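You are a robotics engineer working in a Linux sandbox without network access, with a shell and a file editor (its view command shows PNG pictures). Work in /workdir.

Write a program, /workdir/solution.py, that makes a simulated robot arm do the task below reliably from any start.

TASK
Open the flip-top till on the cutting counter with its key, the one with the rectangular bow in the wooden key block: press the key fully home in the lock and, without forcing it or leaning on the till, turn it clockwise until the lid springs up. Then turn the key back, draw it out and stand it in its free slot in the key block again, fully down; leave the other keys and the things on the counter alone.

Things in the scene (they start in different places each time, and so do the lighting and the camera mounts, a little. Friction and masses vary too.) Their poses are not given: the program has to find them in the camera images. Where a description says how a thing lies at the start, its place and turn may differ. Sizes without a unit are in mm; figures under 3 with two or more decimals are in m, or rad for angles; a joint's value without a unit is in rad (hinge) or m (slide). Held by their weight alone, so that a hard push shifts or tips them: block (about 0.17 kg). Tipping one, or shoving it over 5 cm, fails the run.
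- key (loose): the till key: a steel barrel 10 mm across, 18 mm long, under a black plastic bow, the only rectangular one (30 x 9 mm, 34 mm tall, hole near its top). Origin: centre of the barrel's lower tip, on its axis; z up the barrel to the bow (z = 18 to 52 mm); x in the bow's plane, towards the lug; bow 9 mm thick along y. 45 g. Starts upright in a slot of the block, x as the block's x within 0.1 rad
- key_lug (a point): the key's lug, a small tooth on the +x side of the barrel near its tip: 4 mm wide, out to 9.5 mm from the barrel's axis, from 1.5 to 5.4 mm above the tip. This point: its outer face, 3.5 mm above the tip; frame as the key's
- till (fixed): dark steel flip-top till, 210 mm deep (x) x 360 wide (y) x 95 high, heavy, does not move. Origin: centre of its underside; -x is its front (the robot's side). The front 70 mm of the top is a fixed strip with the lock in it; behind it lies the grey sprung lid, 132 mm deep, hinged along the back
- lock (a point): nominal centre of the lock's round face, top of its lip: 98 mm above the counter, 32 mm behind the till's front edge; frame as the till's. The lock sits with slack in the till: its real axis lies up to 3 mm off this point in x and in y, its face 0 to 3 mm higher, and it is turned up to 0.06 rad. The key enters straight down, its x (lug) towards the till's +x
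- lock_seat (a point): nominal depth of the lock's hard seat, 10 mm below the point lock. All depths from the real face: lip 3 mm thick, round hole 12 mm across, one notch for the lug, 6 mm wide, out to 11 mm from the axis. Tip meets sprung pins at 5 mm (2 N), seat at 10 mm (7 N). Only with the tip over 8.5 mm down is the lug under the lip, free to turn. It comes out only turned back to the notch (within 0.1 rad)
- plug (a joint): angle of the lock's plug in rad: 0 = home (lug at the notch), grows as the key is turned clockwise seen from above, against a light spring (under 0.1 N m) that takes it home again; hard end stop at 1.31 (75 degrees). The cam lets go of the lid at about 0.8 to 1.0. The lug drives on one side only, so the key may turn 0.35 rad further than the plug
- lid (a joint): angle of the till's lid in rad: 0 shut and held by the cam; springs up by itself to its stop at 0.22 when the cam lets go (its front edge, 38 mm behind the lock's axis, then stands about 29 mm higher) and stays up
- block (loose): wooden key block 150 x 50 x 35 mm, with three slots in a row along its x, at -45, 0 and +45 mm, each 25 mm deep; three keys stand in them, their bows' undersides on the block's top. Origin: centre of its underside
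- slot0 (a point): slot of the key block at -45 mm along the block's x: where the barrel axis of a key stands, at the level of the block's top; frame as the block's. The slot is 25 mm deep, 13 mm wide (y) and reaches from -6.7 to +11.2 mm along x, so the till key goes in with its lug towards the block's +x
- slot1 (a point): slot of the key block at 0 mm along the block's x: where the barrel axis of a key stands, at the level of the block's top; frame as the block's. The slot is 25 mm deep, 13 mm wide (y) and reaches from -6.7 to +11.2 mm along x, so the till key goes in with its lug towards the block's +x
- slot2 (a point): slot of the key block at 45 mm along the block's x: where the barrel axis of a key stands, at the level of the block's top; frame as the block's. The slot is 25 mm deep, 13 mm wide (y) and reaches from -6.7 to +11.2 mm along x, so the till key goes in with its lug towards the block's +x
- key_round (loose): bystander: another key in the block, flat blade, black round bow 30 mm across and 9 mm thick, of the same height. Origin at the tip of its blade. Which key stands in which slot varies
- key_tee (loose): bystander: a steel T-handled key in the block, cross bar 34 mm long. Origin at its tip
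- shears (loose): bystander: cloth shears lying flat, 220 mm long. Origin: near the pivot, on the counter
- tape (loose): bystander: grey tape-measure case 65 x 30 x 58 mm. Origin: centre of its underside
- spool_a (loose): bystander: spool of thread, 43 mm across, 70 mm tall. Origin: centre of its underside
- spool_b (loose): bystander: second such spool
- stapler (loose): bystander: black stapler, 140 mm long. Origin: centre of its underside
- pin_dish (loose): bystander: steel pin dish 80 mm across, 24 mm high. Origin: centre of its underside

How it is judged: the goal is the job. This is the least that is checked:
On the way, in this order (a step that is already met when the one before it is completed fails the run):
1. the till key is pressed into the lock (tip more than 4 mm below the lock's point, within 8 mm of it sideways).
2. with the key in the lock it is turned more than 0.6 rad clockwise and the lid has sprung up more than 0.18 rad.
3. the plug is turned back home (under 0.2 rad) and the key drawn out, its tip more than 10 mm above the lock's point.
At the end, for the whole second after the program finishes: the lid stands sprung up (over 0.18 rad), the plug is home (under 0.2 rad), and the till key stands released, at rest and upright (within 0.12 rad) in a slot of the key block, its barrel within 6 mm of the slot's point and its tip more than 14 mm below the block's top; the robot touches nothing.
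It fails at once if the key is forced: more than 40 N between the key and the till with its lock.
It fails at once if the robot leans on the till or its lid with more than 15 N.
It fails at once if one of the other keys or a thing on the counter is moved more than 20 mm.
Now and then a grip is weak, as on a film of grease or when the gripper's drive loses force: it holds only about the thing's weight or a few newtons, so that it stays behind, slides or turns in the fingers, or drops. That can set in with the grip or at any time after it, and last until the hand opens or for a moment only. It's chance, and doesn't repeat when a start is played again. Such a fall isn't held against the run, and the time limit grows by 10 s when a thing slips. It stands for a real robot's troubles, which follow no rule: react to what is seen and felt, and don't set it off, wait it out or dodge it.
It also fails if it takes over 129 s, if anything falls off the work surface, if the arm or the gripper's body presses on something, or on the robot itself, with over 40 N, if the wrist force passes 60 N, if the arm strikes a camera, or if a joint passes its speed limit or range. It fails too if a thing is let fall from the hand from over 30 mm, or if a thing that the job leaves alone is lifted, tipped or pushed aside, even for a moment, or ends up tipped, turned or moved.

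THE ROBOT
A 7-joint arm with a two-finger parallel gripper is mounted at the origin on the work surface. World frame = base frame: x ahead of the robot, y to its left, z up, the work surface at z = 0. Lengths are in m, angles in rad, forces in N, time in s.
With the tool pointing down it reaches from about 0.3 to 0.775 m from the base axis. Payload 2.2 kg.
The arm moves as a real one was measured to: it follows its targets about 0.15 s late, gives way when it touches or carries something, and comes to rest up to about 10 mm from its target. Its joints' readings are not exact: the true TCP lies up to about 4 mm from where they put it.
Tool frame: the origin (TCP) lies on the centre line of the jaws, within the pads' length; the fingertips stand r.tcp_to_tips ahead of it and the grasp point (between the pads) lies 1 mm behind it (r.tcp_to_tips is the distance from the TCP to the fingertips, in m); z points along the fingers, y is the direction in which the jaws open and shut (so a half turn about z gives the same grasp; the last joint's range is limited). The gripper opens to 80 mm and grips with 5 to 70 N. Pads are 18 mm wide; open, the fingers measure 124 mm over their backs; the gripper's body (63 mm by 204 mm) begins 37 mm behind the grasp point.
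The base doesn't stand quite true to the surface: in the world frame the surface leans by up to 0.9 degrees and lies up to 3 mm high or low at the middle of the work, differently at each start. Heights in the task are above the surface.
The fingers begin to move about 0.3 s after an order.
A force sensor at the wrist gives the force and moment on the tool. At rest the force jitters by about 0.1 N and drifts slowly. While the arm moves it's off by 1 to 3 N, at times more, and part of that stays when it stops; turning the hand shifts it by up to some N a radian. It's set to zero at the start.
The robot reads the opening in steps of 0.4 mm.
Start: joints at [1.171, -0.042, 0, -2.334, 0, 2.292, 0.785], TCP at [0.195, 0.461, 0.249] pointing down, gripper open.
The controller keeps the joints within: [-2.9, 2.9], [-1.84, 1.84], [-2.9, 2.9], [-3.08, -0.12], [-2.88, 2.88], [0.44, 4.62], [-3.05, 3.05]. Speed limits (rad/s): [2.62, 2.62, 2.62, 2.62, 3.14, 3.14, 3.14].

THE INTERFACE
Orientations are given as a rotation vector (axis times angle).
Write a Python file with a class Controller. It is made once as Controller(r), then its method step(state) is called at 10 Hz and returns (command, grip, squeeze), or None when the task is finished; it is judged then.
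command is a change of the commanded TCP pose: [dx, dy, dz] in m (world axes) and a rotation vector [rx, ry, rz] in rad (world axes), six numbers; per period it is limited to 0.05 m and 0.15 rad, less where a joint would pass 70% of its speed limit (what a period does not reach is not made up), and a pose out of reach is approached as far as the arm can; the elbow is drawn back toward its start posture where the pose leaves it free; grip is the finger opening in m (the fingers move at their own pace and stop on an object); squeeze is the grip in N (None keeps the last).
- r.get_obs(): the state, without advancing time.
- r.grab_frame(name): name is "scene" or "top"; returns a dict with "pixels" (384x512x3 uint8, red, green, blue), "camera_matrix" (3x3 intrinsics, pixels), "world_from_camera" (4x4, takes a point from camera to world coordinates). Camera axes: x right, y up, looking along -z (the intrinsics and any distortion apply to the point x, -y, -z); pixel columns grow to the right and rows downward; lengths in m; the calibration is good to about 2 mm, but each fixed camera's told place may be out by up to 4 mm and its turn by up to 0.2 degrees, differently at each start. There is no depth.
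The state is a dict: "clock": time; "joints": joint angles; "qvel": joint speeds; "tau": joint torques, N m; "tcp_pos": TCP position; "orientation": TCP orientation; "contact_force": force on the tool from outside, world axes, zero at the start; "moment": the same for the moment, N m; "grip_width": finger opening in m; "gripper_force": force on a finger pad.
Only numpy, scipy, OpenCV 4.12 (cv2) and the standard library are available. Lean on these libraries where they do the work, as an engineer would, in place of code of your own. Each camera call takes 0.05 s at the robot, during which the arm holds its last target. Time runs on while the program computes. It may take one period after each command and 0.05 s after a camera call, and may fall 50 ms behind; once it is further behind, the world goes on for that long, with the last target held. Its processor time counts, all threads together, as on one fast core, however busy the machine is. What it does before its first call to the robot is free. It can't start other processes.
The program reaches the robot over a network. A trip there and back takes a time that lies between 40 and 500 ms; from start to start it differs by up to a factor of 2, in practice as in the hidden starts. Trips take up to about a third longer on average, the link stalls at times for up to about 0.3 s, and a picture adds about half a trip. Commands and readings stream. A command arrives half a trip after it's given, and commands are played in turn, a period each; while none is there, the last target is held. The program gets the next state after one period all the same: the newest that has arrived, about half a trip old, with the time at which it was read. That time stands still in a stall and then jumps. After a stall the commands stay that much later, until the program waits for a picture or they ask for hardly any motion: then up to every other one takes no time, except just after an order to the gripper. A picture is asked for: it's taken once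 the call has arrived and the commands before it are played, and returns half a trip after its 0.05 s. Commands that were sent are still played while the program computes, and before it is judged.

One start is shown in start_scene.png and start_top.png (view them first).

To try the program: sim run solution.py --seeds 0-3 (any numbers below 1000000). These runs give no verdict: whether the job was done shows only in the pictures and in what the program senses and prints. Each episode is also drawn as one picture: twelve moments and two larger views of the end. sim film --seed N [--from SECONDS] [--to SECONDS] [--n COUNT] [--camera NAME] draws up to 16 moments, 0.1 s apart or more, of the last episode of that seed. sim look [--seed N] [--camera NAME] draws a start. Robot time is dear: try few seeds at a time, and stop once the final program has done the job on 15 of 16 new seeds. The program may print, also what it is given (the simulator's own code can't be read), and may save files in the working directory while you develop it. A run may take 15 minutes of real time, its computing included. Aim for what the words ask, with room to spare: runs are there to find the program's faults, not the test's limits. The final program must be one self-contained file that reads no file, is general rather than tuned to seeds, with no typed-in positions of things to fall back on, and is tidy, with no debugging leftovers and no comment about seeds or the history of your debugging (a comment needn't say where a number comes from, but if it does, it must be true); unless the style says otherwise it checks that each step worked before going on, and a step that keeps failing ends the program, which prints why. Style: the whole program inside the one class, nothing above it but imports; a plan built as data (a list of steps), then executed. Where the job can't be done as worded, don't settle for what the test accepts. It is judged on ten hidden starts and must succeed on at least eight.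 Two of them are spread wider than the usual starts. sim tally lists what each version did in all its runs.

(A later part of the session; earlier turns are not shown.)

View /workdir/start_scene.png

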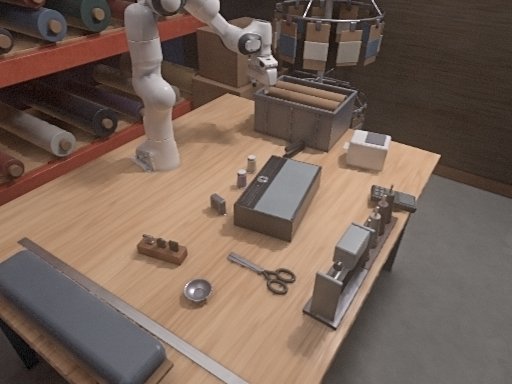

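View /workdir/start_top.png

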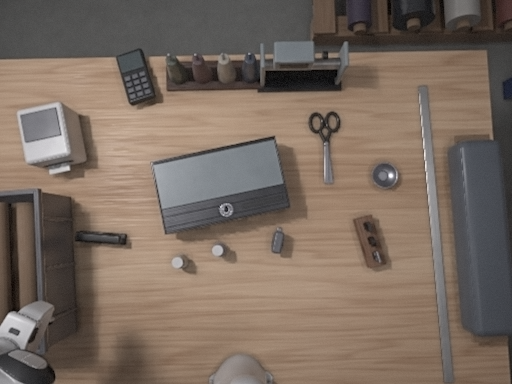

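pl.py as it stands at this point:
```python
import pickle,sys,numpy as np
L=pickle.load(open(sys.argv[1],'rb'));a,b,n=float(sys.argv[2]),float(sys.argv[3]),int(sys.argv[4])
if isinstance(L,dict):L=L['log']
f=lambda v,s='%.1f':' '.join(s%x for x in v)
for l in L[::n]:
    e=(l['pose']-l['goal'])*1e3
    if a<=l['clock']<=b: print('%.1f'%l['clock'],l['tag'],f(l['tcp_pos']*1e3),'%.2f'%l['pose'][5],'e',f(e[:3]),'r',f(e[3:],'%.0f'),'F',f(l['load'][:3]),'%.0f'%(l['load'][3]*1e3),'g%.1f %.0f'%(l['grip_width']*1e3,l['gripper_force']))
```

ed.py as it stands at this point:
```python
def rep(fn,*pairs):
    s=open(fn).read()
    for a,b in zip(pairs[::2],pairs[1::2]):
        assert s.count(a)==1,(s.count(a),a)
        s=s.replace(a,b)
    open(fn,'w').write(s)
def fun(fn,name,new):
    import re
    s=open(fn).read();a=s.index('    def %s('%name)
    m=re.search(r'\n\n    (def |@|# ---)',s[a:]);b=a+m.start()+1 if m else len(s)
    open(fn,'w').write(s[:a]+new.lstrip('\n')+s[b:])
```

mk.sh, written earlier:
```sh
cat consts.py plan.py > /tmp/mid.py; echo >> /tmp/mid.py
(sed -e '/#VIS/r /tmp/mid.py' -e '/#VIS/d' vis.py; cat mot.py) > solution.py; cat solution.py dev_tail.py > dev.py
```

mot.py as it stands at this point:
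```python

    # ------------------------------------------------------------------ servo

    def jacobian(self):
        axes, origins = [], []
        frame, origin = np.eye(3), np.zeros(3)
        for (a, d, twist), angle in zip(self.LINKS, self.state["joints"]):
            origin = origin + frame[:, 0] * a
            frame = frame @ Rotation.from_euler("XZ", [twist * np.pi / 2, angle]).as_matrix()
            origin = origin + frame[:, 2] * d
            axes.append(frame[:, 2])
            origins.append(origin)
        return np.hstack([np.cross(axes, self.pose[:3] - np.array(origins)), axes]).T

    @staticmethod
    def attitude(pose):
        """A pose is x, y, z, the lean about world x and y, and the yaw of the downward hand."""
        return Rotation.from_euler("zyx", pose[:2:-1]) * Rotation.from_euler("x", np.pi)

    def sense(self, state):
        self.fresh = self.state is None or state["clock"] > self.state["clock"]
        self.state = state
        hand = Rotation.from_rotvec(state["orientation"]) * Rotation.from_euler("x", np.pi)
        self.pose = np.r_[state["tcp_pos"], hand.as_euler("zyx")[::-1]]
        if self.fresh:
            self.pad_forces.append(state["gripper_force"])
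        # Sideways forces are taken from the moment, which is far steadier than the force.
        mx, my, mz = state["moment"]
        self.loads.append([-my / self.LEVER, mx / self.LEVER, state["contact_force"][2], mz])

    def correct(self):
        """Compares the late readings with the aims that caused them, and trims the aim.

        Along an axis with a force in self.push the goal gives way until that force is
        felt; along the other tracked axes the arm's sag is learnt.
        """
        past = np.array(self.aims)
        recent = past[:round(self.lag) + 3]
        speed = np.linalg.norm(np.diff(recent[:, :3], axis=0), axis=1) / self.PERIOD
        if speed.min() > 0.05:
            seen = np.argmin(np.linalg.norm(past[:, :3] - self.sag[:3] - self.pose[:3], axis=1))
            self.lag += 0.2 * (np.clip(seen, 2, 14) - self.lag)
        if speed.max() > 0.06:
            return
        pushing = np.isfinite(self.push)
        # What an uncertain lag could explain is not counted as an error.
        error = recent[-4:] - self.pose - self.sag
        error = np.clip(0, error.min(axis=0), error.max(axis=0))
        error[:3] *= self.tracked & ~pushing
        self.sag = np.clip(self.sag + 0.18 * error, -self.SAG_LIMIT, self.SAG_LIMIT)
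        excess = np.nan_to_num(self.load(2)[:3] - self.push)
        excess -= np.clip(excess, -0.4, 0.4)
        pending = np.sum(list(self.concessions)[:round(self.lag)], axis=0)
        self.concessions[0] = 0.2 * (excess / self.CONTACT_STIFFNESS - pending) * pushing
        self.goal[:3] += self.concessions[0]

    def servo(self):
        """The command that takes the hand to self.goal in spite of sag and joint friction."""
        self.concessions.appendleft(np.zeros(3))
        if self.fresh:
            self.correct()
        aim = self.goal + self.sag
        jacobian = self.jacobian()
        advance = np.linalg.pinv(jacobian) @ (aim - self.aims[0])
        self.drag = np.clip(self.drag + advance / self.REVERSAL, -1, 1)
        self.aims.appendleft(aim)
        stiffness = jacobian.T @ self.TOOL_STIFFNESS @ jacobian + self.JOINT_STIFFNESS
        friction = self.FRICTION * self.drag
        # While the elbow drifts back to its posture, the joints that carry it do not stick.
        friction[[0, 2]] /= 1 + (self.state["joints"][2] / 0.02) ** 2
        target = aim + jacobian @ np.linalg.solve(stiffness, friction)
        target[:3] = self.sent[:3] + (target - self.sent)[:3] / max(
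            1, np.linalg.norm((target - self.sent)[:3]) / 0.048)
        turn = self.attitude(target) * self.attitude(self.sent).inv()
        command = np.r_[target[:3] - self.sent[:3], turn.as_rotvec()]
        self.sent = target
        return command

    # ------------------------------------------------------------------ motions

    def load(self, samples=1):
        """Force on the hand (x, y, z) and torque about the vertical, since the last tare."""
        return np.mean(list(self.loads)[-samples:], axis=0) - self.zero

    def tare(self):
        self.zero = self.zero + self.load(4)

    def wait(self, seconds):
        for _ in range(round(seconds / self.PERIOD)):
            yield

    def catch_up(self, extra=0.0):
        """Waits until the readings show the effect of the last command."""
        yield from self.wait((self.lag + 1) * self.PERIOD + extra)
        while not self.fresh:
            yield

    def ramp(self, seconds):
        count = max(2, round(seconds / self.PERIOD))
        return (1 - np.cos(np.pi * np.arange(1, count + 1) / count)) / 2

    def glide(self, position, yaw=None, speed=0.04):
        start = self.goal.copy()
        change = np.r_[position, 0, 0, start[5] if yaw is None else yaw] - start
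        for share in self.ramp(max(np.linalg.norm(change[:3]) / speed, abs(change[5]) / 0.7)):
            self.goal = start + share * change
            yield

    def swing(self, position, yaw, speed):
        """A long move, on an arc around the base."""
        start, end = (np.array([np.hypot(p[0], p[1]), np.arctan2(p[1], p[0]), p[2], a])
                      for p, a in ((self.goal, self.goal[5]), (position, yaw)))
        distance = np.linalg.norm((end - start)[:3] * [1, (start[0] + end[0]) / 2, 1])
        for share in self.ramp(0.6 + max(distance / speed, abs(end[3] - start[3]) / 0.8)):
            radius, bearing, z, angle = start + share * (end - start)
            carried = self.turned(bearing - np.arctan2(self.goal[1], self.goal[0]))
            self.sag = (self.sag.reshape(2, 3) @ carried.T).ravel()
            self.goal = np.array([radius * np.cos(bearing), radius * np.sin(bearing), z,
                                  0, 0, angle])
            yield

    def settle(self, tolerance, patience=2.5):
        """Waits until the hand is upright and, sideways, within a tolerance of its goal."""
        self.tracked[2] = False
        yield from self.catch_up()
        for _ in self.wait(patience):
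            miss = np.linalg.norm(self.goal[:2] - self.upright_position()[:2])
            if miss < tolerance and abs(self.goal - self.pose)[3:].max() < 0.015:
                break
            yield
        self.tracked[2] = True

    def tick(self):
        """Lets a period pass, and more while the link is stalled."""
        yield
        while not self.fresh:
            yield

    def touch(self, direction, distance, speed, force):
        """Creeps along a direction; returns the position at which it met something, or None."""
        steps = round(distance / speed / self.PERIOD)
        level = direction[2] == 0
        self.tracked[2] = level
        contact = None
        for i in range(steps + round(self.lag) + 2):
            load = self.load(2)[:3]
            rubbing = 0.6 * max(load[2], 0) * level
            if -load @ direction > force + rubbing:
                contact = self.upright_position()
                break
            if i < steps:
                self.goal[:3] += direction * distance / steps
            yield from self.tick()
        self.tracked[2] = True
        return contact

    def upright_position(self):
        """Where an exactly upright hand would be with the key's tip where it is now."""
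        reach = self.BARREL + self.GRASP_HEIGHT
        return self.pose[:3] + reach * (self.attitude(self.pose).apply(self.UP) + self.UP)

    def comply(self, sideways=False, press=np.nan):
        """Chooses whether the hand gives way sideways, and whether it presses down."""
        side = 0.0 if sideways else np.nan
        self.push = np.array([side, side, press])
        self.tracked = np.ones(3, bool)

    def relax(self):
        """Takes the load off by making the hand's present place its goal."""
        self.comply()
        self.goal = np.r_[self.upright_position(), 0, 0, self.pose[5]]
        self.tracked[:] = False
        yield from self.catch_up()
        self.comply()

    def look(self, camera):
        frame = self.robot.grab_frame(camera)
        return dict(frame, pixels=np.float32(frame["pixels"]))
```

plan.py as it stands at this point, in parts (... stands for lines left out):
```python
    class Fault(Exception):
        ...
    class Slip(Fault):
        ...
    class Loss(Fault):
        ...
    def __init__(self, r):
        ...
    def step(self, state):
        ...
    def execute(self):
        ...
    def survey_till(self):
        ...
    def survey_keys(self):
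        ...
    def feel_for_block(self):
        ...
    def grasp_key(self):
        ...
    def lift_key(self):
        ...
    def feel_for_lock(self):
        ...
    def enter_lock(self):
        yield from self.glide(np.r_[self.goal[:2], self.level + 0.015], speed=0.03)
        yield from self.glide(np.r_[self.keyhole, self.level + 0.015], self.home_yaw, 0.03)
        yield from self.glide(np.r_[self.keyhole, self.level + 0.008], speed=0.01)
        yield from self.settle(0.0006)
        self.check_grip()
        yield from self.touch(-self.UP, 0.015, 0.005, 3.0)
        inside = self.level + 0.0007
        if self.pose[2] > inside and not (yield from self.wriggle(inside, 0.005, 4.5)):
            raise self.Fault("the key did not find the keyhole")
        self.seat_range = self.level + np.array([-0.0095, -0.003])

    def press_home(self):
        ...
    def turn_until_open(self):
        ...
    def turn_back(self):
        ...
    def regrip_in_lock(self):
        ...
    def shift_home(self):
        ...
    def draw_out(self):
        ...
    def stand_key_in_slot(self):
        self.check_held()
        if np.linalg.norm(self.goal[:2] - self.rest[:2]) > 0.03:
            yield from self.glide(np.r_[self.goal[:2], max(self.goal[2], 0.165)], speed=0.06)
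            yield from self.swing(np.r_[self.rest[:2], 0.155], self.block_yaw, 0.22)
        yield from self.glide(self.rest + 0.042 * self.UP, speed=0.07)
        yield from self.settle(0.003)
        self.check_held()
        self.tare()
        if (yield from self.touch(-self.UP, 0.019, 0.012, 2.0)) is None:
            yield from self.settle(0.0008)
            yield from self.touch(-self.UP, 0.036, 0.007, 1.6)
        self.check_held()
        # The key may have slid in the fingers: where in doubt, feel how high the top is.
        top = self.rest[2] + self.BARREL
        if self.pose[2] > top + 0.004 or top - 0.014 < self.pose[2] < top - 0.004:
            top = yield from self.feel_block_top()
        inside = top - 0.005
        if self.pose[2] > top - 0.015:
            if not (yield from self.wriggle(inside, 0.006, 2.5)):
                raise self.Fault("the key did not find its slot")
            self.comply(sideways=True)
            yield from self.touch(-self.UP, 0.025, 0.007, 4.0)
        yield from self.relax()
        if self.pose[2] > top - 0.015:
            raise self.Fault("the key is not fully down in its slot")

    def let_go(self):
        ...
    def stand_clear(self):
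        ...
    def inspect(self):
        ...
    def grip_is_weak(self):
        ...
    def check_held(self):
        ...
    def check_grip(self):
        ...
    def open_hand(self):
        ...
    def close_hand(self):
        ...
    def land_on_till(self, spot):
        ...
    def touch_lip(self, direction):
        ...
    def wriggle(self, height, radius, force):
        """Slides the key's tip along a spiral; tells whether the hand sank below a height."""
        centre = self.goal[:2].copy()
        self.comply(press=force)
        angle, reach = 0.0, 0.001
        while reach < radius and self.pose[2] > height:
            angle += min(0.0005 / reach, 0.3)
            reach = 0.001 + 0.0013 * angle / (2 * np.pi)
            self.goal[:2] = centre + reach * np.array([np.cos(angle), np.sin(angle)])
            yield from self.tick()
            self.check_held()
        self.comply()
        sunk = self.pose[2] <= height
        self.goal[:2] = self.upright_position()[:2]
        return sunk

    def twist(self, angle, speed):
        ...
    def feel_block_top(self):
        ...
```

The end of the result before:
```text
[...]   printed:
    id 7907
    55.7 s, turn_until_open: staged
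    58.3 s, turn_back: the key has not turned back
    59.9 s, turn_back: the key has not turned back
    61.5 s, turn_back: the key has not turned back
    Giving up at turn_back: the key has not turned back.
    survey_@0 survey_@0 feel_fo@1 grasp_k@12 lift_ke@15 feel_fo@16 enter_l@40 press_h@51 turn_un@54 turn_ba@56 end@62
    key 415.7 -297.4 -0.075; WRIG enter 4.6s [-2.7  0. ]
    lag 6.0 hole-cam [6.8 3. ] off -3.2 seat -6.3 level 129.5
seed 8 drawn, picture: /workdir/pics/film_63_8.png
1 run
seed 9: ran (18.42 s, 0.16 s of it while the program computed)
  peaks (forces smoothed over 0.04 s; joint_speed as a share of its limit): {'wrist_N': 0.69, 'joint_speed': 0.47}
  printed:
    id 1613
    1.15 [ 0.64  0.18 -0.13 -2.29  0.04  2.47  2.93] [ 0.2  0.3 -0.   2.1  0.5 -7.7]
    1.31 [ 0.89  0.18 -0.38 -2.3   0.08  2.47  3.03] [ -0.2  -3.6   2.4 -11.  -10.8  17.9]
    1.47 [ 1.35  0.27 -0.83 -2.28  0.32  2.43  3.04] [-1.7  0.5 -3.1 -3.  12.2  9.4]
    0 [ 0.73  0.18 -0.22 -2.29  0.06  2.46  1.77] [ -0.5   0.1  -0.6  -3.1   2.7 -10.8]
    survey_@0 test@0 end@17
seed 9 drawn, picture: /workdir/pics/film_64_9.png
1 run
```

```bash
cd /workdir; python3 pl.py logs/r7907.pkl 22 53 6;python3 pl.py logs/r7907.pkl 53 62 2
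```

```text
22.4 feel_fo 509.4 156.7 138.7 0.16 e 1.4 -1.5 4.6 r -10 4 13 F -0.1 0.1 -0.1 -1 g8.7 40
23.0 feel_fo 508.7 157.2 134.6 0.14 e 0.7 -1.0 4.6 r -4 4 -1 F -0.0 0.0 -0.5 1 g8.7 40
23.6 feel_fo 508.4 158.0 130.4 0.13 e 0.4 -0.2 4.6 r -0 2 -9 F -0.1 0.0 -0.1 6 g8.7 40
24.2 feel_fo 508.7 158.5 129.5 0.14 e 0.6 0.3 5.1 r -3 -2 -7 F -0.8 -0.4 4.2 -1 g8.7 40
24.8 feel_fo 508.9 158.7 129.5 0.14 e 0.8 0.5 -0.7 r -4 -4 -2 F -1.5 -0.3 6.9 5 g8.7 40
25.4 feel_fo 509.1 158.2 129.7 0.14 e 1.3 -1.2 -0.5 r 1 -3 -6 F -0.1 -0.0 -0.1 -4 g8.7 40
26.0 feel_fo 508.9 158.7 129.6 0.14 e 1.6 -4.2 -0.5 r 1 -3 -4 F -0.1 -0.0 0.1 4 g8.7 40
26.6 feel_fo 508.9 162.8 130.5 0.15 e 2.0 -3.1 0.4 r 1 -6 3 F -0.1 -0.0 -0.1 -4 g8.7 40
27.2 feel_fo 507.3 165.4 130.2 0.15 e 0.8 -4.0 0.0 r 1 -2 5 F -0.0 0.0 -0.0 0 g8.7 40
27.8 feel_fo 506.0 168.6 130.2 0.15 e 0.1 -4.4 0.1 r 1 1 9 F -0.0 0.0 -0.3 10 g8.7 40
28.4 feel_fo 505.5 172.3 130.5 0.16 e 0.1 -4.2 0.3 r 0 0 13 F -0.1 0.0 -0.7 8 g8.7 40
29.0 feel_fo 505.2 175.7 130.3 0.15 e 0.3 -4.4 0.1 r -1 -0 8 F -0.1 -0.9 -0.0 4 g8.7 40
29.6 feel_fo 505.1 176.0 130.2 0.15 e 0.4 -5.8 0.1 r -3 1 2 F 0.1 -2.7 0.0 10 g8.7 40
30.2 feel_fo 505.0 176.2 130.2 0.14 e 1.8 6.4 0.1 r -4 2 -0 F 0.0 -4.0 0.4 4 g8.7 40
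30.8 feel_fo 505.9 171.2 129.6 0.13 e 23.9 3.5 -0.6 r -0 4 -19 F 0.1 0.0 2.4 -6 g8.7 40
31.4 feel_fo 484.2 168.3 129.7 0.13 e 4.0 -11.2 -0.5 r 0 5 -13 F -0.1 0.0 -0.4 3 g8.7 40
32.0 feel_fo 479.6 176.6 130.0 0.15 e 0.7 -11.8 -0.1 r 1 3 5 F -0.1 -0.0 -0.3 7 g8.7 40
32.6 feel_fo 478.7 188.3 130.7 0.15 e -0.2 -0.1 0.6 r 3 -1 10 F -0.1 0.0 -0.4 5 g8.7 40
33.2 feel_fo 479.1 188.4 130.3 0.15 e -3.4 -0.5 0.1 r 3 -1 2 F -0.1 0.0 -0.7 0 g8.7 40
33.8 feel_fo 481.9 189.6 130.3 0.14 e -4.1 0.1 0.1 r 4 -3 1 F -0.1 -0.0 -0.1 4 g8.7 40
34.4 feel_fo 485.6 190.2 130.2 0.14 e -4.0 0.3 0.0 r 3 -2 -0 F -0.1 -0.0 0.1 6 g8.7 40
35.0 feel_fo 489.1 190.3 130.2 0.14 e -4.0 -0.1 0.0 r 2 -0 -3 F -0.1 -0.0 -0.1 8 g8.7 40
35.6 feel_fo 491.2 190.7 130.0 0.14 e -5.4 -0.2 -0.2 r 1 3 -3 F -1.3 0.1 0.1 4 g8.7 40
36.2 feel_fo 491.9 191.0 129.9 0.14 e 2.2 0.7 -0.3 r -2 9 -3 F -3.4 0.4 0.7 1 g8.7 40
36.8 feel_fo 491.6 191.2 129.6 0.14 e 0.3 23.6 -0.6 r -1 9 -3 F -1.6 -0.5 2.3 10 g8.7 40
37.4 feel_fo 491.8 174.7 129.7 0.13 e -21.9 5.5 -0.5 r -3 -1 -16 F -0.1 0.1 0.5 -2 g8.7 40
38.0 feel_fo 506.2 168.8 132.3 0.13 e -8.7 -3.5 2.2 r -1 -11 -17 F -0.1 0.1 0.1 9 g8.7 40
38.6 feel_fo 515.8 171.0 129.8 0.14 e 1.4 -5.0 -0.4 r -4 -4 -7 F -0.1 0.0 0.4 7 g8.7 40
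39.2 feel_fo 515.2 174.3 129.9 0.14 e 1.4 -5.2 -0.2 r -2 -3 -0 F -0.1 0.0 -0.1 8 g8.7 40
39.8 feel_fo 515.4 174.9 130.2 0.14 e 1.8 -6.3 0.0 r -2 -2 0 F 0.8 -2.4 0.1 20 g8.7 40
40.4 enter_l 515.4 175.1 130.2 0.14 e 0.1 5.7 -4.9 r -3 -0 1 F 1.1 -4.0 0.3 35 g8.7 40
41.0 enter_l 517.1 170.2 133.5 0.14 e 2.4 -6.9 -11.0 r -2 -3 -2 F -0.0 -0.1 -0.7 12 g8.7 40
41.6 enter_l 514.3 177.0 144.0 0.15 e 0.6 -12.1 0.9 r -0 1 11 F -0.1 -0.0 0.5 9 g8.7 40
42.2 enter_l 511.8 188.8 142.7 0.16 e -1.9 -0.3 5.3 r -0 4 17 F -0.0 -0.0 0.3 3 g8.7 40
42.8 enter_l 511.8 188.8 137.1 0.15 e -1.9 -0.3 -0.3 r -1 8 7 F -0.0 0.0 0.2 4 g8.7 40
43.4 enter_l 512.9 189.2 137.4 0.15 e -0.9 0.1 -0.1 r 0 4 6 F -0.0 0.0 -0.2 6 g8.7 40
44.0 enter_l 513.1 189.3 137.5 0.15 e -0.7 0.2 -0.0 r 1 3 2 F -0.0 0.0 -0.0 12 g8.7 40
44.6 enter_l 513.3 189.4 137.4 0.15 e -0.4 0.3 1.5 r 1 2 1 F -0.0 0.0 0.2 6 g8.7 40
45.2 enter_l 513.3 189.4 135.6 0.14 e -0.4 0.3 2.6 r 1 2 0 F -0.1 0.0 -0.0 4 g8.7 40
45.8 enter_l 513.6 189.5 133.5 0.14 e -0.2 0.4 3.5 r 2 1 0 F -0.3 -0.1 1.1 -1 g8.7 40
46.4 enter_l 513.7 189.5 133.1 0.14 e -1.0 0.1 5.7 r 2 0 -0 F -1.0 -0.2 4.1 0 g8.7 40
47.0 enter_l 514.2 189.7 133.0 0.14 e 1.2 -0.7 5.4 r 2 -1 -1 F -1.3 -0.5 5.5 6 g8.7 40
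47.6 enter_l 514.4 189.8 133.1 0.14 e 2.3 1.5 5.2 r 2 -2 -1 F -0.8 -0.6 5.5 4 g8.7 40
48.2 enter_l 514.5 189.6 133.1 0.14 e -0.2 2.4 4.8 r 2 -2 -1 F -1.1 0.5 5.5 2 g8.7 40
48.8 enter_l 515.0 189.0 133.3 0.14 e -1.0 -0.7 4.8 r 2 -2 -2 F -1.0 0.6 5.0 -0 g8.7 40
49.4 enter_l 515.4 189.3 133.3 0.14 e 1.5 -2.4 4.9 r 2 -3 -2 F -0.8 -0.7 4.8 6 g8.7 40
50.0 enter_l 514.7 191.1 133.3 0.15 e 3.4 0.6 5.3 r 2 -3 1 F 0.3 -0.5 2.9 8 g8.7 40
50.6 enter_l 514.4 191.1 133.1 0.14 e 3.5 2.9 5.0 r 2 -2 1 F 0.9 0.4 4.8 -2 g8.7 40
51.2 press_h 511.1 189.1 129.9 0.14 e -0.2 -0.6 5.8 r 1 -0 -1 F 1.0 1.5 0.2 4 g8.7 40
51.8 press_h 510.7 189.9 127.3 0.14 e -1.1 -0.2 8.6 r 1 1 1 F 1.1 -0.0 2.5 3 g8.7 40
52.4 press_h 510.7 189.9 124.7 0.14 e -1.1 -0.2 9.6 r 1 1 0 F 0.2 -0.3 5.4 9 g8.7 40
53.0 press_h 510.7 189.9 123.3 0.14 e -1.0 -0.1 10.4 r 1 1 -1 F -0.6 -0.6 7.8 5 g8.7 40
53.2 press_h 510.7 189.9 123.3 0.14 e -1.0 -0.1 10.7 r 1 1 -1 F -0.8 -0.7 8.7 10 g8.7 40
53.4 press_h 510.7 189.9 123.2 0.14 e -0.8 -0.0 11.1 r 1 1 -1 F -1.0 -0.7 9.5 4 g8.7 40
53.6 turn_un 510.7 189.9 123.2 0.14 e -0.6 0.1 11.1 r 1 1 1 F -1.3 -0.9 11.0 8 g8.7 40
53.8 turn_un 510.7 189.9 123.2 0.14 e -0.3 0.3 10.9 r 1 1 20 F -1.7 -1.0 11.9 0 g8.7 40
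54.0 turn_un 510.7 189.9 123.1 0.14 e 0.0 0.5 10.9 r 1 0 56 F -1.9 -1.0 12.5 12 g8.7 40
54.2 turn_un 510.8 189.9 123.2 0.14 e 0.5 0.8 11.0 r 1 -1 102 F -1.8 -0.7 11.4 15 g8.7 40
54.4 turn_un 511.0 189.8 123.2 0.11 e 0.8 0.9 11.1 r 2 -3 147 F -1.4 -0.2 10.8 12 g8.7 40
54.6 turn_un 511.1 189.8 123.2 0.07 e 1.1 1.1 11.4 r 2 -5 184 F -1.2 0.4 10.8 19 g8.7 40
54.8 turn_un 511.1 190.1 123.2 0.02 e 1.2 1.6 11.6 r -0 -6 224 F -0.5 1.0 10.6 36 g8.7 40
55.0 turn_un 511.0 190.3 123.2 -0.03 e 1.1 1.7 11.9 r -2 -7 271 F 0.2 1.6 9.8 29 g8.7 40
55.2 turn_un 511.1 190.0 123.2 -0.12 e 1.4 1.6 12.1 r -2 -7 283 F -1.0 1.1 10.5 53 g8.7 40
55.4 turn_un 511.1 189.7 123.2 -0.21 e 1.9 1.6 12.0 r -2 -6 296 F -1.3 0.8 12.0 54 g8.7 40
55.6 turn_un 511.1 189.3 123.2 -0.31 e 2.3 1.5 11.9 r -1 -5 299 F -1.2 0.6 12.0 59 g8.7 40
55.8 turn_un 511.1 189.0 123.2 -0.40 e -0.2 -0.1 0.0 r -1 -5 -38 F -1.2 0.4 10.9 53 g8.7 40
56.0 turn_un 511.0 188.6 123.2 -0.51 e -0.2 -0.5 -0.0 r -1 -5 -147 F -1.3 0.3 12.6 61 g8.7 40
56.2 turn_un 511.3 188.8 124.6 -0.52 e 0.1 -0.3 1.4 r -1 -3 -156 F -0.8 -1.9 5.0 34 g8.7 40
56.4 turn_ba 511.3 188.8 125.5 -0.49 e -0.0 -0.4 2.3 r -2 1 -138 F 1.5 -0.4 -1.1 14 g8.7 40
56.6 turn_ba 511.2 188.7 125.5 -0.48 e -0.1 -0.5 2.3 r -2 1 -161 F 1.2 -0.2 -1.0 7 g8.7 40
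56.8 turn_ba 511.2 188.7 125.5 -0.48 e -0.2 -0.8 2.3 r -2 1 -269 F 1.2 -0.2 -1.1 6 g8.7 40
57.0 turn_ba 511.2 188.8 125.5 -0.48 e -0.3 -1.2 2.3 r -2 1 -406 F 1.2 -0.5 -1.5 6 g8.7 40
57.2 turn_ba 511.0 189.1 125.3 -0.44 e -0.5 -1.4 2.1 r -2 2 -491 F 0.3 -1.2 3.0 -2 g8.7 40
57.4 turn_ba 510.9 189.3 125.1 -0.32 e -0.6 -1.4 1.9 r -1 2 -457 F 0.1 -1.1 4.3 -8 g8.7 40
57.6 turn_ba 510.9 189.6 125.1 -0.19 e -0.6 -1.1 1.9 r -1 2 -338 F 0.0 -1.2 5.1 -1 g8.7 40
57.8 turn_ba 510.9 189.9 125.2 -0.07 e -0.6 -0.8 2.0 r -0 2 -212 F -0.0 -1.1 4.9 -0 g8.7 40
58.0 turn_ba 510.8 190.2 125.2 0.01 e -0.6 -0.6 2.0 r 0 2 -130 F -0.1 -1.2 4.2 15 g8.7 40
58.2 turn_ba 510.8 190.3 125.3 0.06 e -0.6 -0.5 2.1 r 1 3 -87 F -0.0 -1.1 4.5 6 g8.7 40
58.4 turn_ba 510.8 190.3 125.3 0.06 e 0.1 -0.0 -0.0 r 1 3 2 F -0.0 -0.9 4.5 -5 g8.7 40
58.6 turn_ba 510.8 190.3 125.3 0.06 e 0.1 -0.0 -0.0 r 1 3 2 F -0.1 -0.9 4.7 3 g8.7 40
58.8 turn_ba 510.8 190.3 125.2 0.06 e 0.1 -0.0 -0.0 r 1 3 -1 F 0.0 -0.9 4.7 39 g8.7 40
59.0 turn_ba 511.2 190.4 126.2 0.01 e 0.4 -0.1 0.9 r 1 1 -95 F -0.4 -0.3 3.6 -1 g8.7 40
59.2 turn_ba 511.2 190.4 126.2 -0.00 e 0.4 -0.2 0.9 r 1 1 -145 F -0.1 -0.3 3.7 3 g8.7 40
59.4 turn_ba 511.1 190.4 126.2 -0.00 e 0.4 -0.2 0.9 r 1 1 -147 F -0.1 -0.3 3.8 4 g8.7 40
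59.6 turn_ba 511.2 190.4 126.2 0.02 e 0.4 -0.2 0.9 r 1 1 -128 F -0.1 -0.1 3.9 -8 g8.7 40
59.8 turn_ba 511.1 190.3 126.1 0.06 e 0.4 -0.2 0.8 r 1 1 -87 F 0.5 -0.6 4.2 -1 g8.7 40
60.0 turn_ba 511.0 190.3 126.0 0.06 e 0.0 -0.1 -0.0 r 1 1 1 F 0.7 -0.5 4.1 2 g8.7 40
60.2 turn_ba 510.9 190.3 126.0 0.06 e -0.0 -0.1 -0.1 r 1 2 2 F 0.8 -0.5 4.3 1 g8.7 40
60.4 turn_ba 510.9 190.3 126.0 0.06 e -0.0 -0.1 -0.1 r 1 2 -1 F 0.8 -0.4 3.8 46 g8.7 40
60.6 turn_ba 511.0 190.2 126.0 0.01 e 0.0 -0.3 0.0 r 1 1 -88 F -0.2 -0.3 4.1 -2 g8.7 40
60.8 turn_ba 511.0 190.2 126.0 -0.00 e 0.1 -0.4 0.0 r 1 1 -145 F -0.1 -0.2 4.1 8 g8.7 40
61.0 turn_ba 511.0 190.2 126.0 -0.00 e 0.1 -0.4 0.0 r 1 1 -147 F -0.1 -0.2 4.0 12 g8.7 40
61.2 turn_ba 511.0 190.2 126.0 0.02 e 0.0 -0.4 0.0 r 1 1 -129 F -0.1 0.0 4.1 -0 g8.7 40
61.4 turn_ba 511.0 190.3 126.0 0.06 e 0.0 -0.4 0.0 r 1 1 -87 F -0.0 -0.1 4.6 2 g8.7 40
61.6 turn_ba 510.9 190.3 126.0 0.06 e 0.0 -0.0 -0.0 r 1 1 2 F 0.0 -0.4 4.1 3 g8.7 40
61.8 turn_ba 510.9 190.3 126.0 0.06 e 0.0 -0.0 0.0 r 1 1 2 F 0.1 -0.7 4.4 2 g8.7 40
```

```bash
cd /workdir; python3 - <<'E'
from ed import *
rep('mot.py','''        target[:3] = self.sent[:3] + (target - self.sent)[:3] / max(
            1, np.linalg.norm((target - self.sent)[:3]) / 0.048)
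''','''        change = (target - self.sent).reshape(2, 3)
        excess = np.linalg.norm(change, axis=1) / self.STEP_LIMIT
        target = self.sent + change.ravel() / max(1, *excess)
''','''        error[:3] *= self.tracked & ~pushing
''','''        error[:3] *= self.tracked & ~pushing
        error[5] *= np.ptp(recent[:, 5]) < 0.08
''')
rep('consts.py','    UP =','    STEP_LIMIT = (0.048, 0.12)  # m and rad in a period\n    UP =')
rep('plan.py','angle, reach = 0.0, 0.001','angle, reach = 0.0, 0.0018','reach = 0.001 + 0.0013','reach = 0.0018 + 0.0013','inside, 0.005, 4.5','inside, 0.006, 4.0','inside, 0.006, 2.5','inside, 0.007, 2.5','min(0.0005 / reach','min(0.0006 / reach')
E
sed -n '/^_D=Controller/,$p' t1.py > t1_tail.py; sh mk.sh; cat dev.py t1_tail.py > t1.py
cat dev.py - > t3.py <<'E'
_D=Controller
class Controller(_D):
    # staged: the key is left behind in the lock once
    n=0
    def glide(s,p,*a,**k):
        if s.name()=='draw_out' and not s.n:
            s.n=1
            yield from _D.glide(s,p,*a,**k);yield from s.open_hand();s.comply();yield from _D.glide(s,np.r_[s.keyhole,s.level+.032]);yield from s.catch_up();s.grip=0.;yield from s.catch_up(.8);s.check_held()
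        else: yield from _D.glide(s,p,*a,**k)
E
sim run t1.py --seeds 10; sim run t3.py --seeds 11
```

```text
undefined set() unused set()
seed 10: ran (72.54 s, 0.8 s of it while the program computed)
  peaks (forces smoothed over 0.04 s; joint_speed as a share of its limit): {'wrist_N': 14.72, 'joint_speed': 0.3}
  printed:
    id 0840
    60.9 s, turn_until_open: staged
    69.8 s, regrip_in_lock: the grip has lost force
    Giving up at regrip_in_lock: the grip has lost force.
    survey_@0 survey_@0 feel_fo@2 grasp_k@14 lift_ke@21 feel_fo@23 enter_l@42 press_h@55 turn_un@59 turn_ba@62 regrip_@64 end@71
    key 390.8 -266.6 0.201; WRIG enter 6.3s [-2.5  0.2]
    lag 7.0 hole-cam [ 3.3 -2.8] off -3.2 seat -5.9 level 132.7
seed 10 drawn, picture: /workdir/pics/film_65_10.png
1 run
seed 11: ran (72.83 s, 0.98 s of it while the program computed)
  peaks (forces smoothed over 0.04 s; joint_speed as a share of its limit): {'wrist_N': 13.93, 'joint_speed': 0.22}
  printed:
    id 3867
    62.9 s, draw_out: the key is not in the hand
    69.3 s, regrip_in_lock: the key is not in the hand
    Giving up at regrip_in_lock: the key is not in the hand.
    survey_@0 survey_@0 feel_fo@1 grasp_k@14 lift_ke@20 feel_fo@22 enter_l@40 press_h@48 turn_un@50 turn_ba@54 draw_ou@58 regrip_@64 end@71
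    key 456.7 -340.2 -0.219; lid 0.76
    lag 6.3 hole-cam [4.1 0.4] off 4.7 seat -6.7 level 125.9
seed 11 drawn, picture: /workdir/pics/film_66_11.png
1 run
```

```bash
cd /workdir; python3 pl.py logs/r0840.pkl 61 68 5;python3 pl.py logs/r0840.pkl 68 71 2; echo; python3 pl.py logs/r3867.pkl 58 71 4; sim film --seed 11 --from 58 --to 69 --n 12
```

```text
61.1 turn_un 551.8 159.9 126.8 -0.79 e -0.1 -0.1 -0.0 r 5 -9 -90 F 1.7 2.0 10.9 55 g8.7 70
61.6 turn_un 552.4 160.1 126.9 -1.02 e 0.4 0.1 0.1 r 4 -8 -312 F 2.5 1.0 7.7 11 g8.7 70
62.1 turn_ba 551.8 160.1 128.9 -0.73 e -0.6 -0.4 2.1 r -1 7 -221 F 0.0 -0.5 2.6 -8 g8.7 70
62.5 turn_ba 551.7 160.1 128.9 -0.70 e -0.9 -1.3 2.1 r -2 7 -490 F -0.1 -0.7 3.4 -31 g8.7 70
63.1 turn_ba 551.7 159.9 128.6 -0.41 e -1.0 -1.5 1.8 r -5 7 -235 F -0.7 -1.1 4.8 -13 g8.7 70
63.5 turn_ba 551.7 159.7 128.7 -0.19 e -1.0 -1.8 1.8 r -5 7 -9 F -0.2 -1.3 5.0 -4 g8.7 70
64.1 regrip_ 551.7 159.5 128.4 -0.16 e -1.1 -1.9 1.6 r -4 6 17 F -0.3 -1.6 6.0 -11 g8.7 70
64.6 regrip_ 551.6 159.5 127.9 -0.16 e -1.1 -1.9 1.1 r -3 4 17 F -0.3 0.2 3.7 10 g9.8 2
65.1 regrip_ 550.8 159.6 122.5 -0.16 e -0.4 1.3 -9.8 r -3 4 17 F 0.1 0.0 0.2 3 g32.1 0
65.6 regrip_ 552.0 159.9 123.5 -0.16 e 0.8 1.7 -8.7 r -2 1 17 F 0.0 0.1 -0.5 6 g32.1 0
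66.1 regrip_ 553.8 160.1 130.5 -0.16 e 2.6 1.8 -1.7 r 2 -7 12 F 0.0 0.0 0.3 7 g32.1 0
66.6 regrip_ 553.6 160.0 130.4 -0.17 e 2.3 1.8 -1.8 r 3 -5 7 F 0.0 0.0 0.5 4 g32.1 0
67.1 regrip_ 552.5 158.7 129.9 -0.17 e 1.2 0.4 -2.3 r 2 -2 4 F 0.0 0.0 0.1 11 g32.1 0
67.6 regrip_ 551.9 158.5 130.0 -0.17 e 0.7 0.2 -2.3 r 2 -1 3 F 0.0 0.0 0.1 10 g32.1 0
68.0 regrip_ 551.6 158.6 130.0 -0.17 e 0.4 0.3 -2.3 r 1 -1 3 F 0.0 0.1 0.4 8 g32.1 0
68.2 regrip_ 551.6 158.5 130.5 -0.17 e 0.4 0.3 -1.7 r 1 -1 3 F 0.1 0.0 -0.0 7 g31.8 0
68.4 regrip_ 551.5 158.5 131.2 -0.17 e 0.3 0.3 -1.0 r 0 -1 3 F 0.1 0.0 0.4 9 g12.9 0
68.6 regrip_ 551.4 158.4 131.3 -0.17 e 0.2 0.2 -0.9 r 0 -0 3 F 0.1 0.1 -0.1 3 g8.7 40
68.8 regrip_ 551.3 158.3 131.4 -0.17 e 0.1 0.1 -0.9 r -0 -0 2 F 0.0 0.0 0.0 3 g9.1 4
69.0 regrip_ 551.3 158.3 131.4 -0.18 e 0.1 0.0 -0.8 r -0 -0 2 F 0.1 0.1 -0.2 11 g9.1 4
69.2 regrip_ 551.3 158.3 131.4 -0.18 e 0.1 0.0 -0.9 r -1 -0 1 F 0.1 0.1 -0.2 7 g9.1 4
69.4 regrip_ 551.3 158.3 131.4 -0.18 e 0.1 0.0 -0.8 r -1 -0 1 F 0.1 0.1 0.0 5 g9.1 4
69.6 regrip_ 551.3 158.1 131.6 -0.18 e 0.1 -0.1 -0.6 r -1 -0 1 F 0.0 0.0 -0.1 9 g9.1 4
69.8 regrip_ 551.3 158.1 131.7 -0.18 e 0.1 -0.2 -0.5 r -1 -0 0 F 0.1 0.1 -0.3 15 g9.1 4
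69.9 regrip_ 551.3 158.0 131.9 -0.18 e -0.0 0.0 0.1 r -1 -0 -0 F 0.1 0.1 -0.0 5 g9.1 4
70.2 regrip_ 551.3 158.0 132.0 -0.18 e -0.0 -0.0 0.3 r -1 -0 -1 F 0.0 0.1 -0.0 11 g9.1 4
70.4 regrip_ 551.3 158.0 132.0 -0.18 e -0.0 -0.0 0.3 r -0 0 -1 F 0.0 0.1 -0.1 13 g9.1 4
70.6 regrip_ 550.8 157.9 131.7 -0.18 e -0.5 -0.1 -0.1 r 0 1 -2 F 0.1 0.3 -0.1 14 g9.1 4

58.3 draw_ou 506.9 71.4 119.0 -0.25 e 5.3 1.8 5.7 r 1 -2 -11 F -0.5 -0.6 12.2 -19 g8.7 40
58.6 draw_ou 506.9 71.4 119.0 -0.24 e 5.4 1.8 0.0 r 1 -2 -7 F -0.6 -0.7 11.8 -13 g8.7 40
59.1 draw_ou 507.1 71.3 120.4 -0.24 e 5.6 1.7 1.4 r -0 -1 -2 F -0.2 0.7 5.0 -4 g8.7 40
59.5 draw_ou 506.8 70.8 122.6 -0.24 e 5.2 1.1 3.6 r -1 2 -1 F 0.5 0.9 3.8 5 g9.1 15
59.9 draw_ou 505.3 69.3 121.9 -0.24 e 3.2 -0.5 -0.8 r -3 10 -1 F -0.0 0.0 0.7 -5 g31.8 0
60.3 draw_ou 503.2 69.0 120.4 -0.23 e -2.0 -1.5 -24.1 r -5 14 -0 F -0.0 0.1 0.2 -4 g32.1 0
60.7 draw_ou 503.8 69.1 122.8 -0.23 e -3.3 -1.8 -35.0 r -5 7 1 F -0.0 0.1 0.5 2 g32.1 0
61.1 draw_ou 509.0 69.8 147.2 -0.23 e 2.0 -1.1 -10.6 r -7 -3 2 F -0.1 0.1 0.7 -0 g32.1 0
61.4 draw_ou 509.2 69.9 156.6 -0.23 e 2.1 -1.0 -1.2 r -8 -2 2 F -0.0 0.1 0.4 0 g32.1 0
61.8 draw_ou 508.8 69.9 156.4 -0.23 e 1.8 -1.0 -1.4 r -8 0 2 F -0.1 0.1 0.7 -1 g32.1 0
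62.2 draw_ou 507.6 70.4 155.6 -0.23 e 0.5 -0.5 -2.3 r -4 3 1 F -0.0 0.1 0.9 1 g32.1 0
62.7 draw_ou 507.5 70.7 156.4 -0.23 e 0.4 -0.2 -1.5 r -2 2 1 F -0.1 0.0 0.3 1 g0.4 0
63.0 draw_ou 507.5 70.7 157.0 -0.23 e 0.0 0.1 0.2 r -2 1 -0 F -0.1 0.0 0.4 -1 g0.4 0
63.5 draw_ou 507.1 70.8 157.4 -0.23 e -0.4 0.1 0.6 r -1 1 -0 F -0.1 0.0 0.4 -3 g0.4 0
63.8 regrip_ 506.9 70.4 156.9 -0.23 e -0.5 -0.2 0.1 r 1 2 -0 F -0.1 0.0 0.6 4 g0.4 0
64.3 regrip_ 506.9 70.5 156.9 -0.23 e -0.5 -0.1 0.1 r 1 2 -0 F -0.1 0.0 0.5 -3 g0.4 0
64.6 regrip_ 506.7 70.6 156.7 -0.23 e -0.8 -0.0 -0.1 r 0 2 0 F -0.0 0.0 0.4 -0 g8.3 0
65.0 regrip_ 506.7 70.8 156.7 -0.23 e -0.7 0.1 3.9 r 0 2 1 F -0.1 0.0 0.3 3 g32.1 0
65.5 regrip_ 506.7 70.8 156.7 -0.23 e -0.6 -0.0 17.5 r -0 2 1 F -0.1 0.0 0.6 -7 g32.1 0
65.8 regrip_ 504.2 70.6 149.8 -0.23 e -2.9 -0.3 22.6 r -1 8 1 F -0.1 0.0 0.9 -4 g32.1 0
66.2 regrip_ 504.1 70.9 136.9 -0.23 e -3.0 0.0 11.5 r -0 8 2 F -0.0 0.1 0.2 4 g32.1 0
66.6 regrip_ 505.4 71.1 125.7 -0.23 e -1.7 0.2 0.3 r 1 3 2 F -0.1 0.0 0.4 -2 g32.1 0
67.0 regrip_ 506.8 71.1 126.0 -0.23 e -0.3 0.2 0.6 r 1 0 1 F -0.1 0.0 0.5 -3 g32.1 0
67.5 regrip_ 506.8 71.1 125.9 -0.23 e -0.3 0.2 0.5 r 1 0 1 F -0.1 0.0 0.6 -4 g32.1 0
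67.8 regrip_ 506.8 71.0 125.8 -0.23 e -0.3 0.1 0.4 r 1 0 1 F -0.1 0.0 0.7 2 g20.4 0
68.2 regrip_ 506.9 71.0 125.5 -0.23 e -0.2 0.1 0.1 r 1 -0 1 F -0.1 0.0 0.7 -4 g0.4 0
68.7 regrip_ 507.0 71.0 125.5 -0.23 e -0.1 0.1 0.1 r 1 -0 1 F -0.1 0.0 0.6 -3 g0.4 0
69.0 regrip_ 507.1 71.0 125.5 -0.23 e -0.0 0.1 0.1 r 1 -0 1 F -0.1 0.0 0.6 -0 g0.4 0
69.5 regrip_ 507.1 71.0 125.4 -0.23 e 0.0 -0.0 0.0 r 1 -0 0 F -0.1 0.0 0.6 -1 g0.4 0
69.8 regrip_ 507.1 71.0 125.4 -0.23 e 0.0 -0.0 -0.0 r 1 -0 0 F -0.1 0.0 0.5 -0 g0.4 0
70.3 regrip_ 507.3 71.2 125.5 -0.23 e 0.2 0.3 -8.1 r 1 -1 1 F -0.1 -0.0 0.7 -3 g0.4 0
70.6 regrip_ 507.3 71.1 125.5 -0.23 e 0.2 0.1 -31.6 r 1 -1 0 F -0.1 0.0 0.7 -0 g0.4 0
picture: /workdir/pics/part_0_11.png
```

View /workdir/pics/part_0_11.png

```bash
cd /workdir; cat > gf.py <<'E'
import pickle,glob,sys,itertools,os
for f in (['logs/r%s.pkl'%a for a in sys.argv[1:]] or sorted(glob.glob('logs/r*.pkl'),key=os.path.getmtime)):
    L=pickle.load(open(f,'rb'))['log']
    print(f,' '.join('%d@%.1f'%(k*4,next(g)['clock']) for k,g in itertools.groupby(L,lambda l:round(l['gripper_force']/4))))
E
python3 gf.py
```

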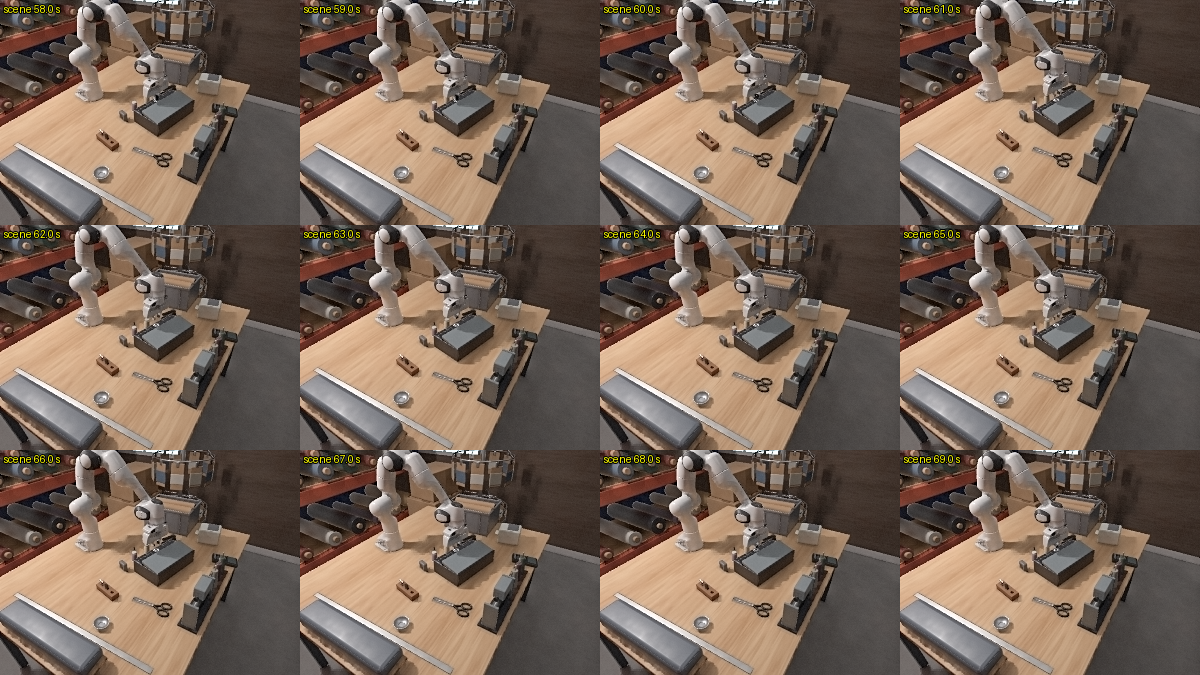

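```text
logs/r4215.pkl 0@0.0 4@11.9 0@12.0 40@16.9
logs/r1162.pkl 0@0.0 4@14.6 0@15.3 28@20.0 40@20.1
logs/r7651.pkl 0@0.0 4@13.3 0@13.4 28@18.2 40@18.3
logs/r8696.pkl 0@0.0 4@13.6 0@13.6 4@13.9 0@14.1 28@18.7 40@18.8
logs/r5358.pkl 0@0.0 4@12.6 0@12.9 28@17.7 40@18.5 0@70.9
logs/r7855.pkl 0@0.0 4@11.3 0@11.6 28@16.2 40@16.3 0@72.7
logs/r4261.pkl 0@0.0 4@13.7 0@14.3 40@19.1 0@77.1
logs/r0122.pkl 0@0.0 4@13.3 0@13.4 4@13.7 0@14.0 28@17.7 40@17.8 32@17.9 28@18.0 0@44.1 4@50.5 0@50.9 24@55.9 28@56.0 40@56.1 0@111.5
logs/r7907.pkl 0@0.0 4@12.4 0@12.7 40@14.4
logs/r1613.pkl 0@0.0
logs/r0840.pkl 0@0.0 4@14.4 0@14.9 40@20.2 68@20.8 40@64.3 0@64.6 40@68.5 4@68.7
logs/r3867.pkl 0@0.0 4@14.5 0@14.8 16@19.4 40@19.5 16@59.5 0@59.5
```

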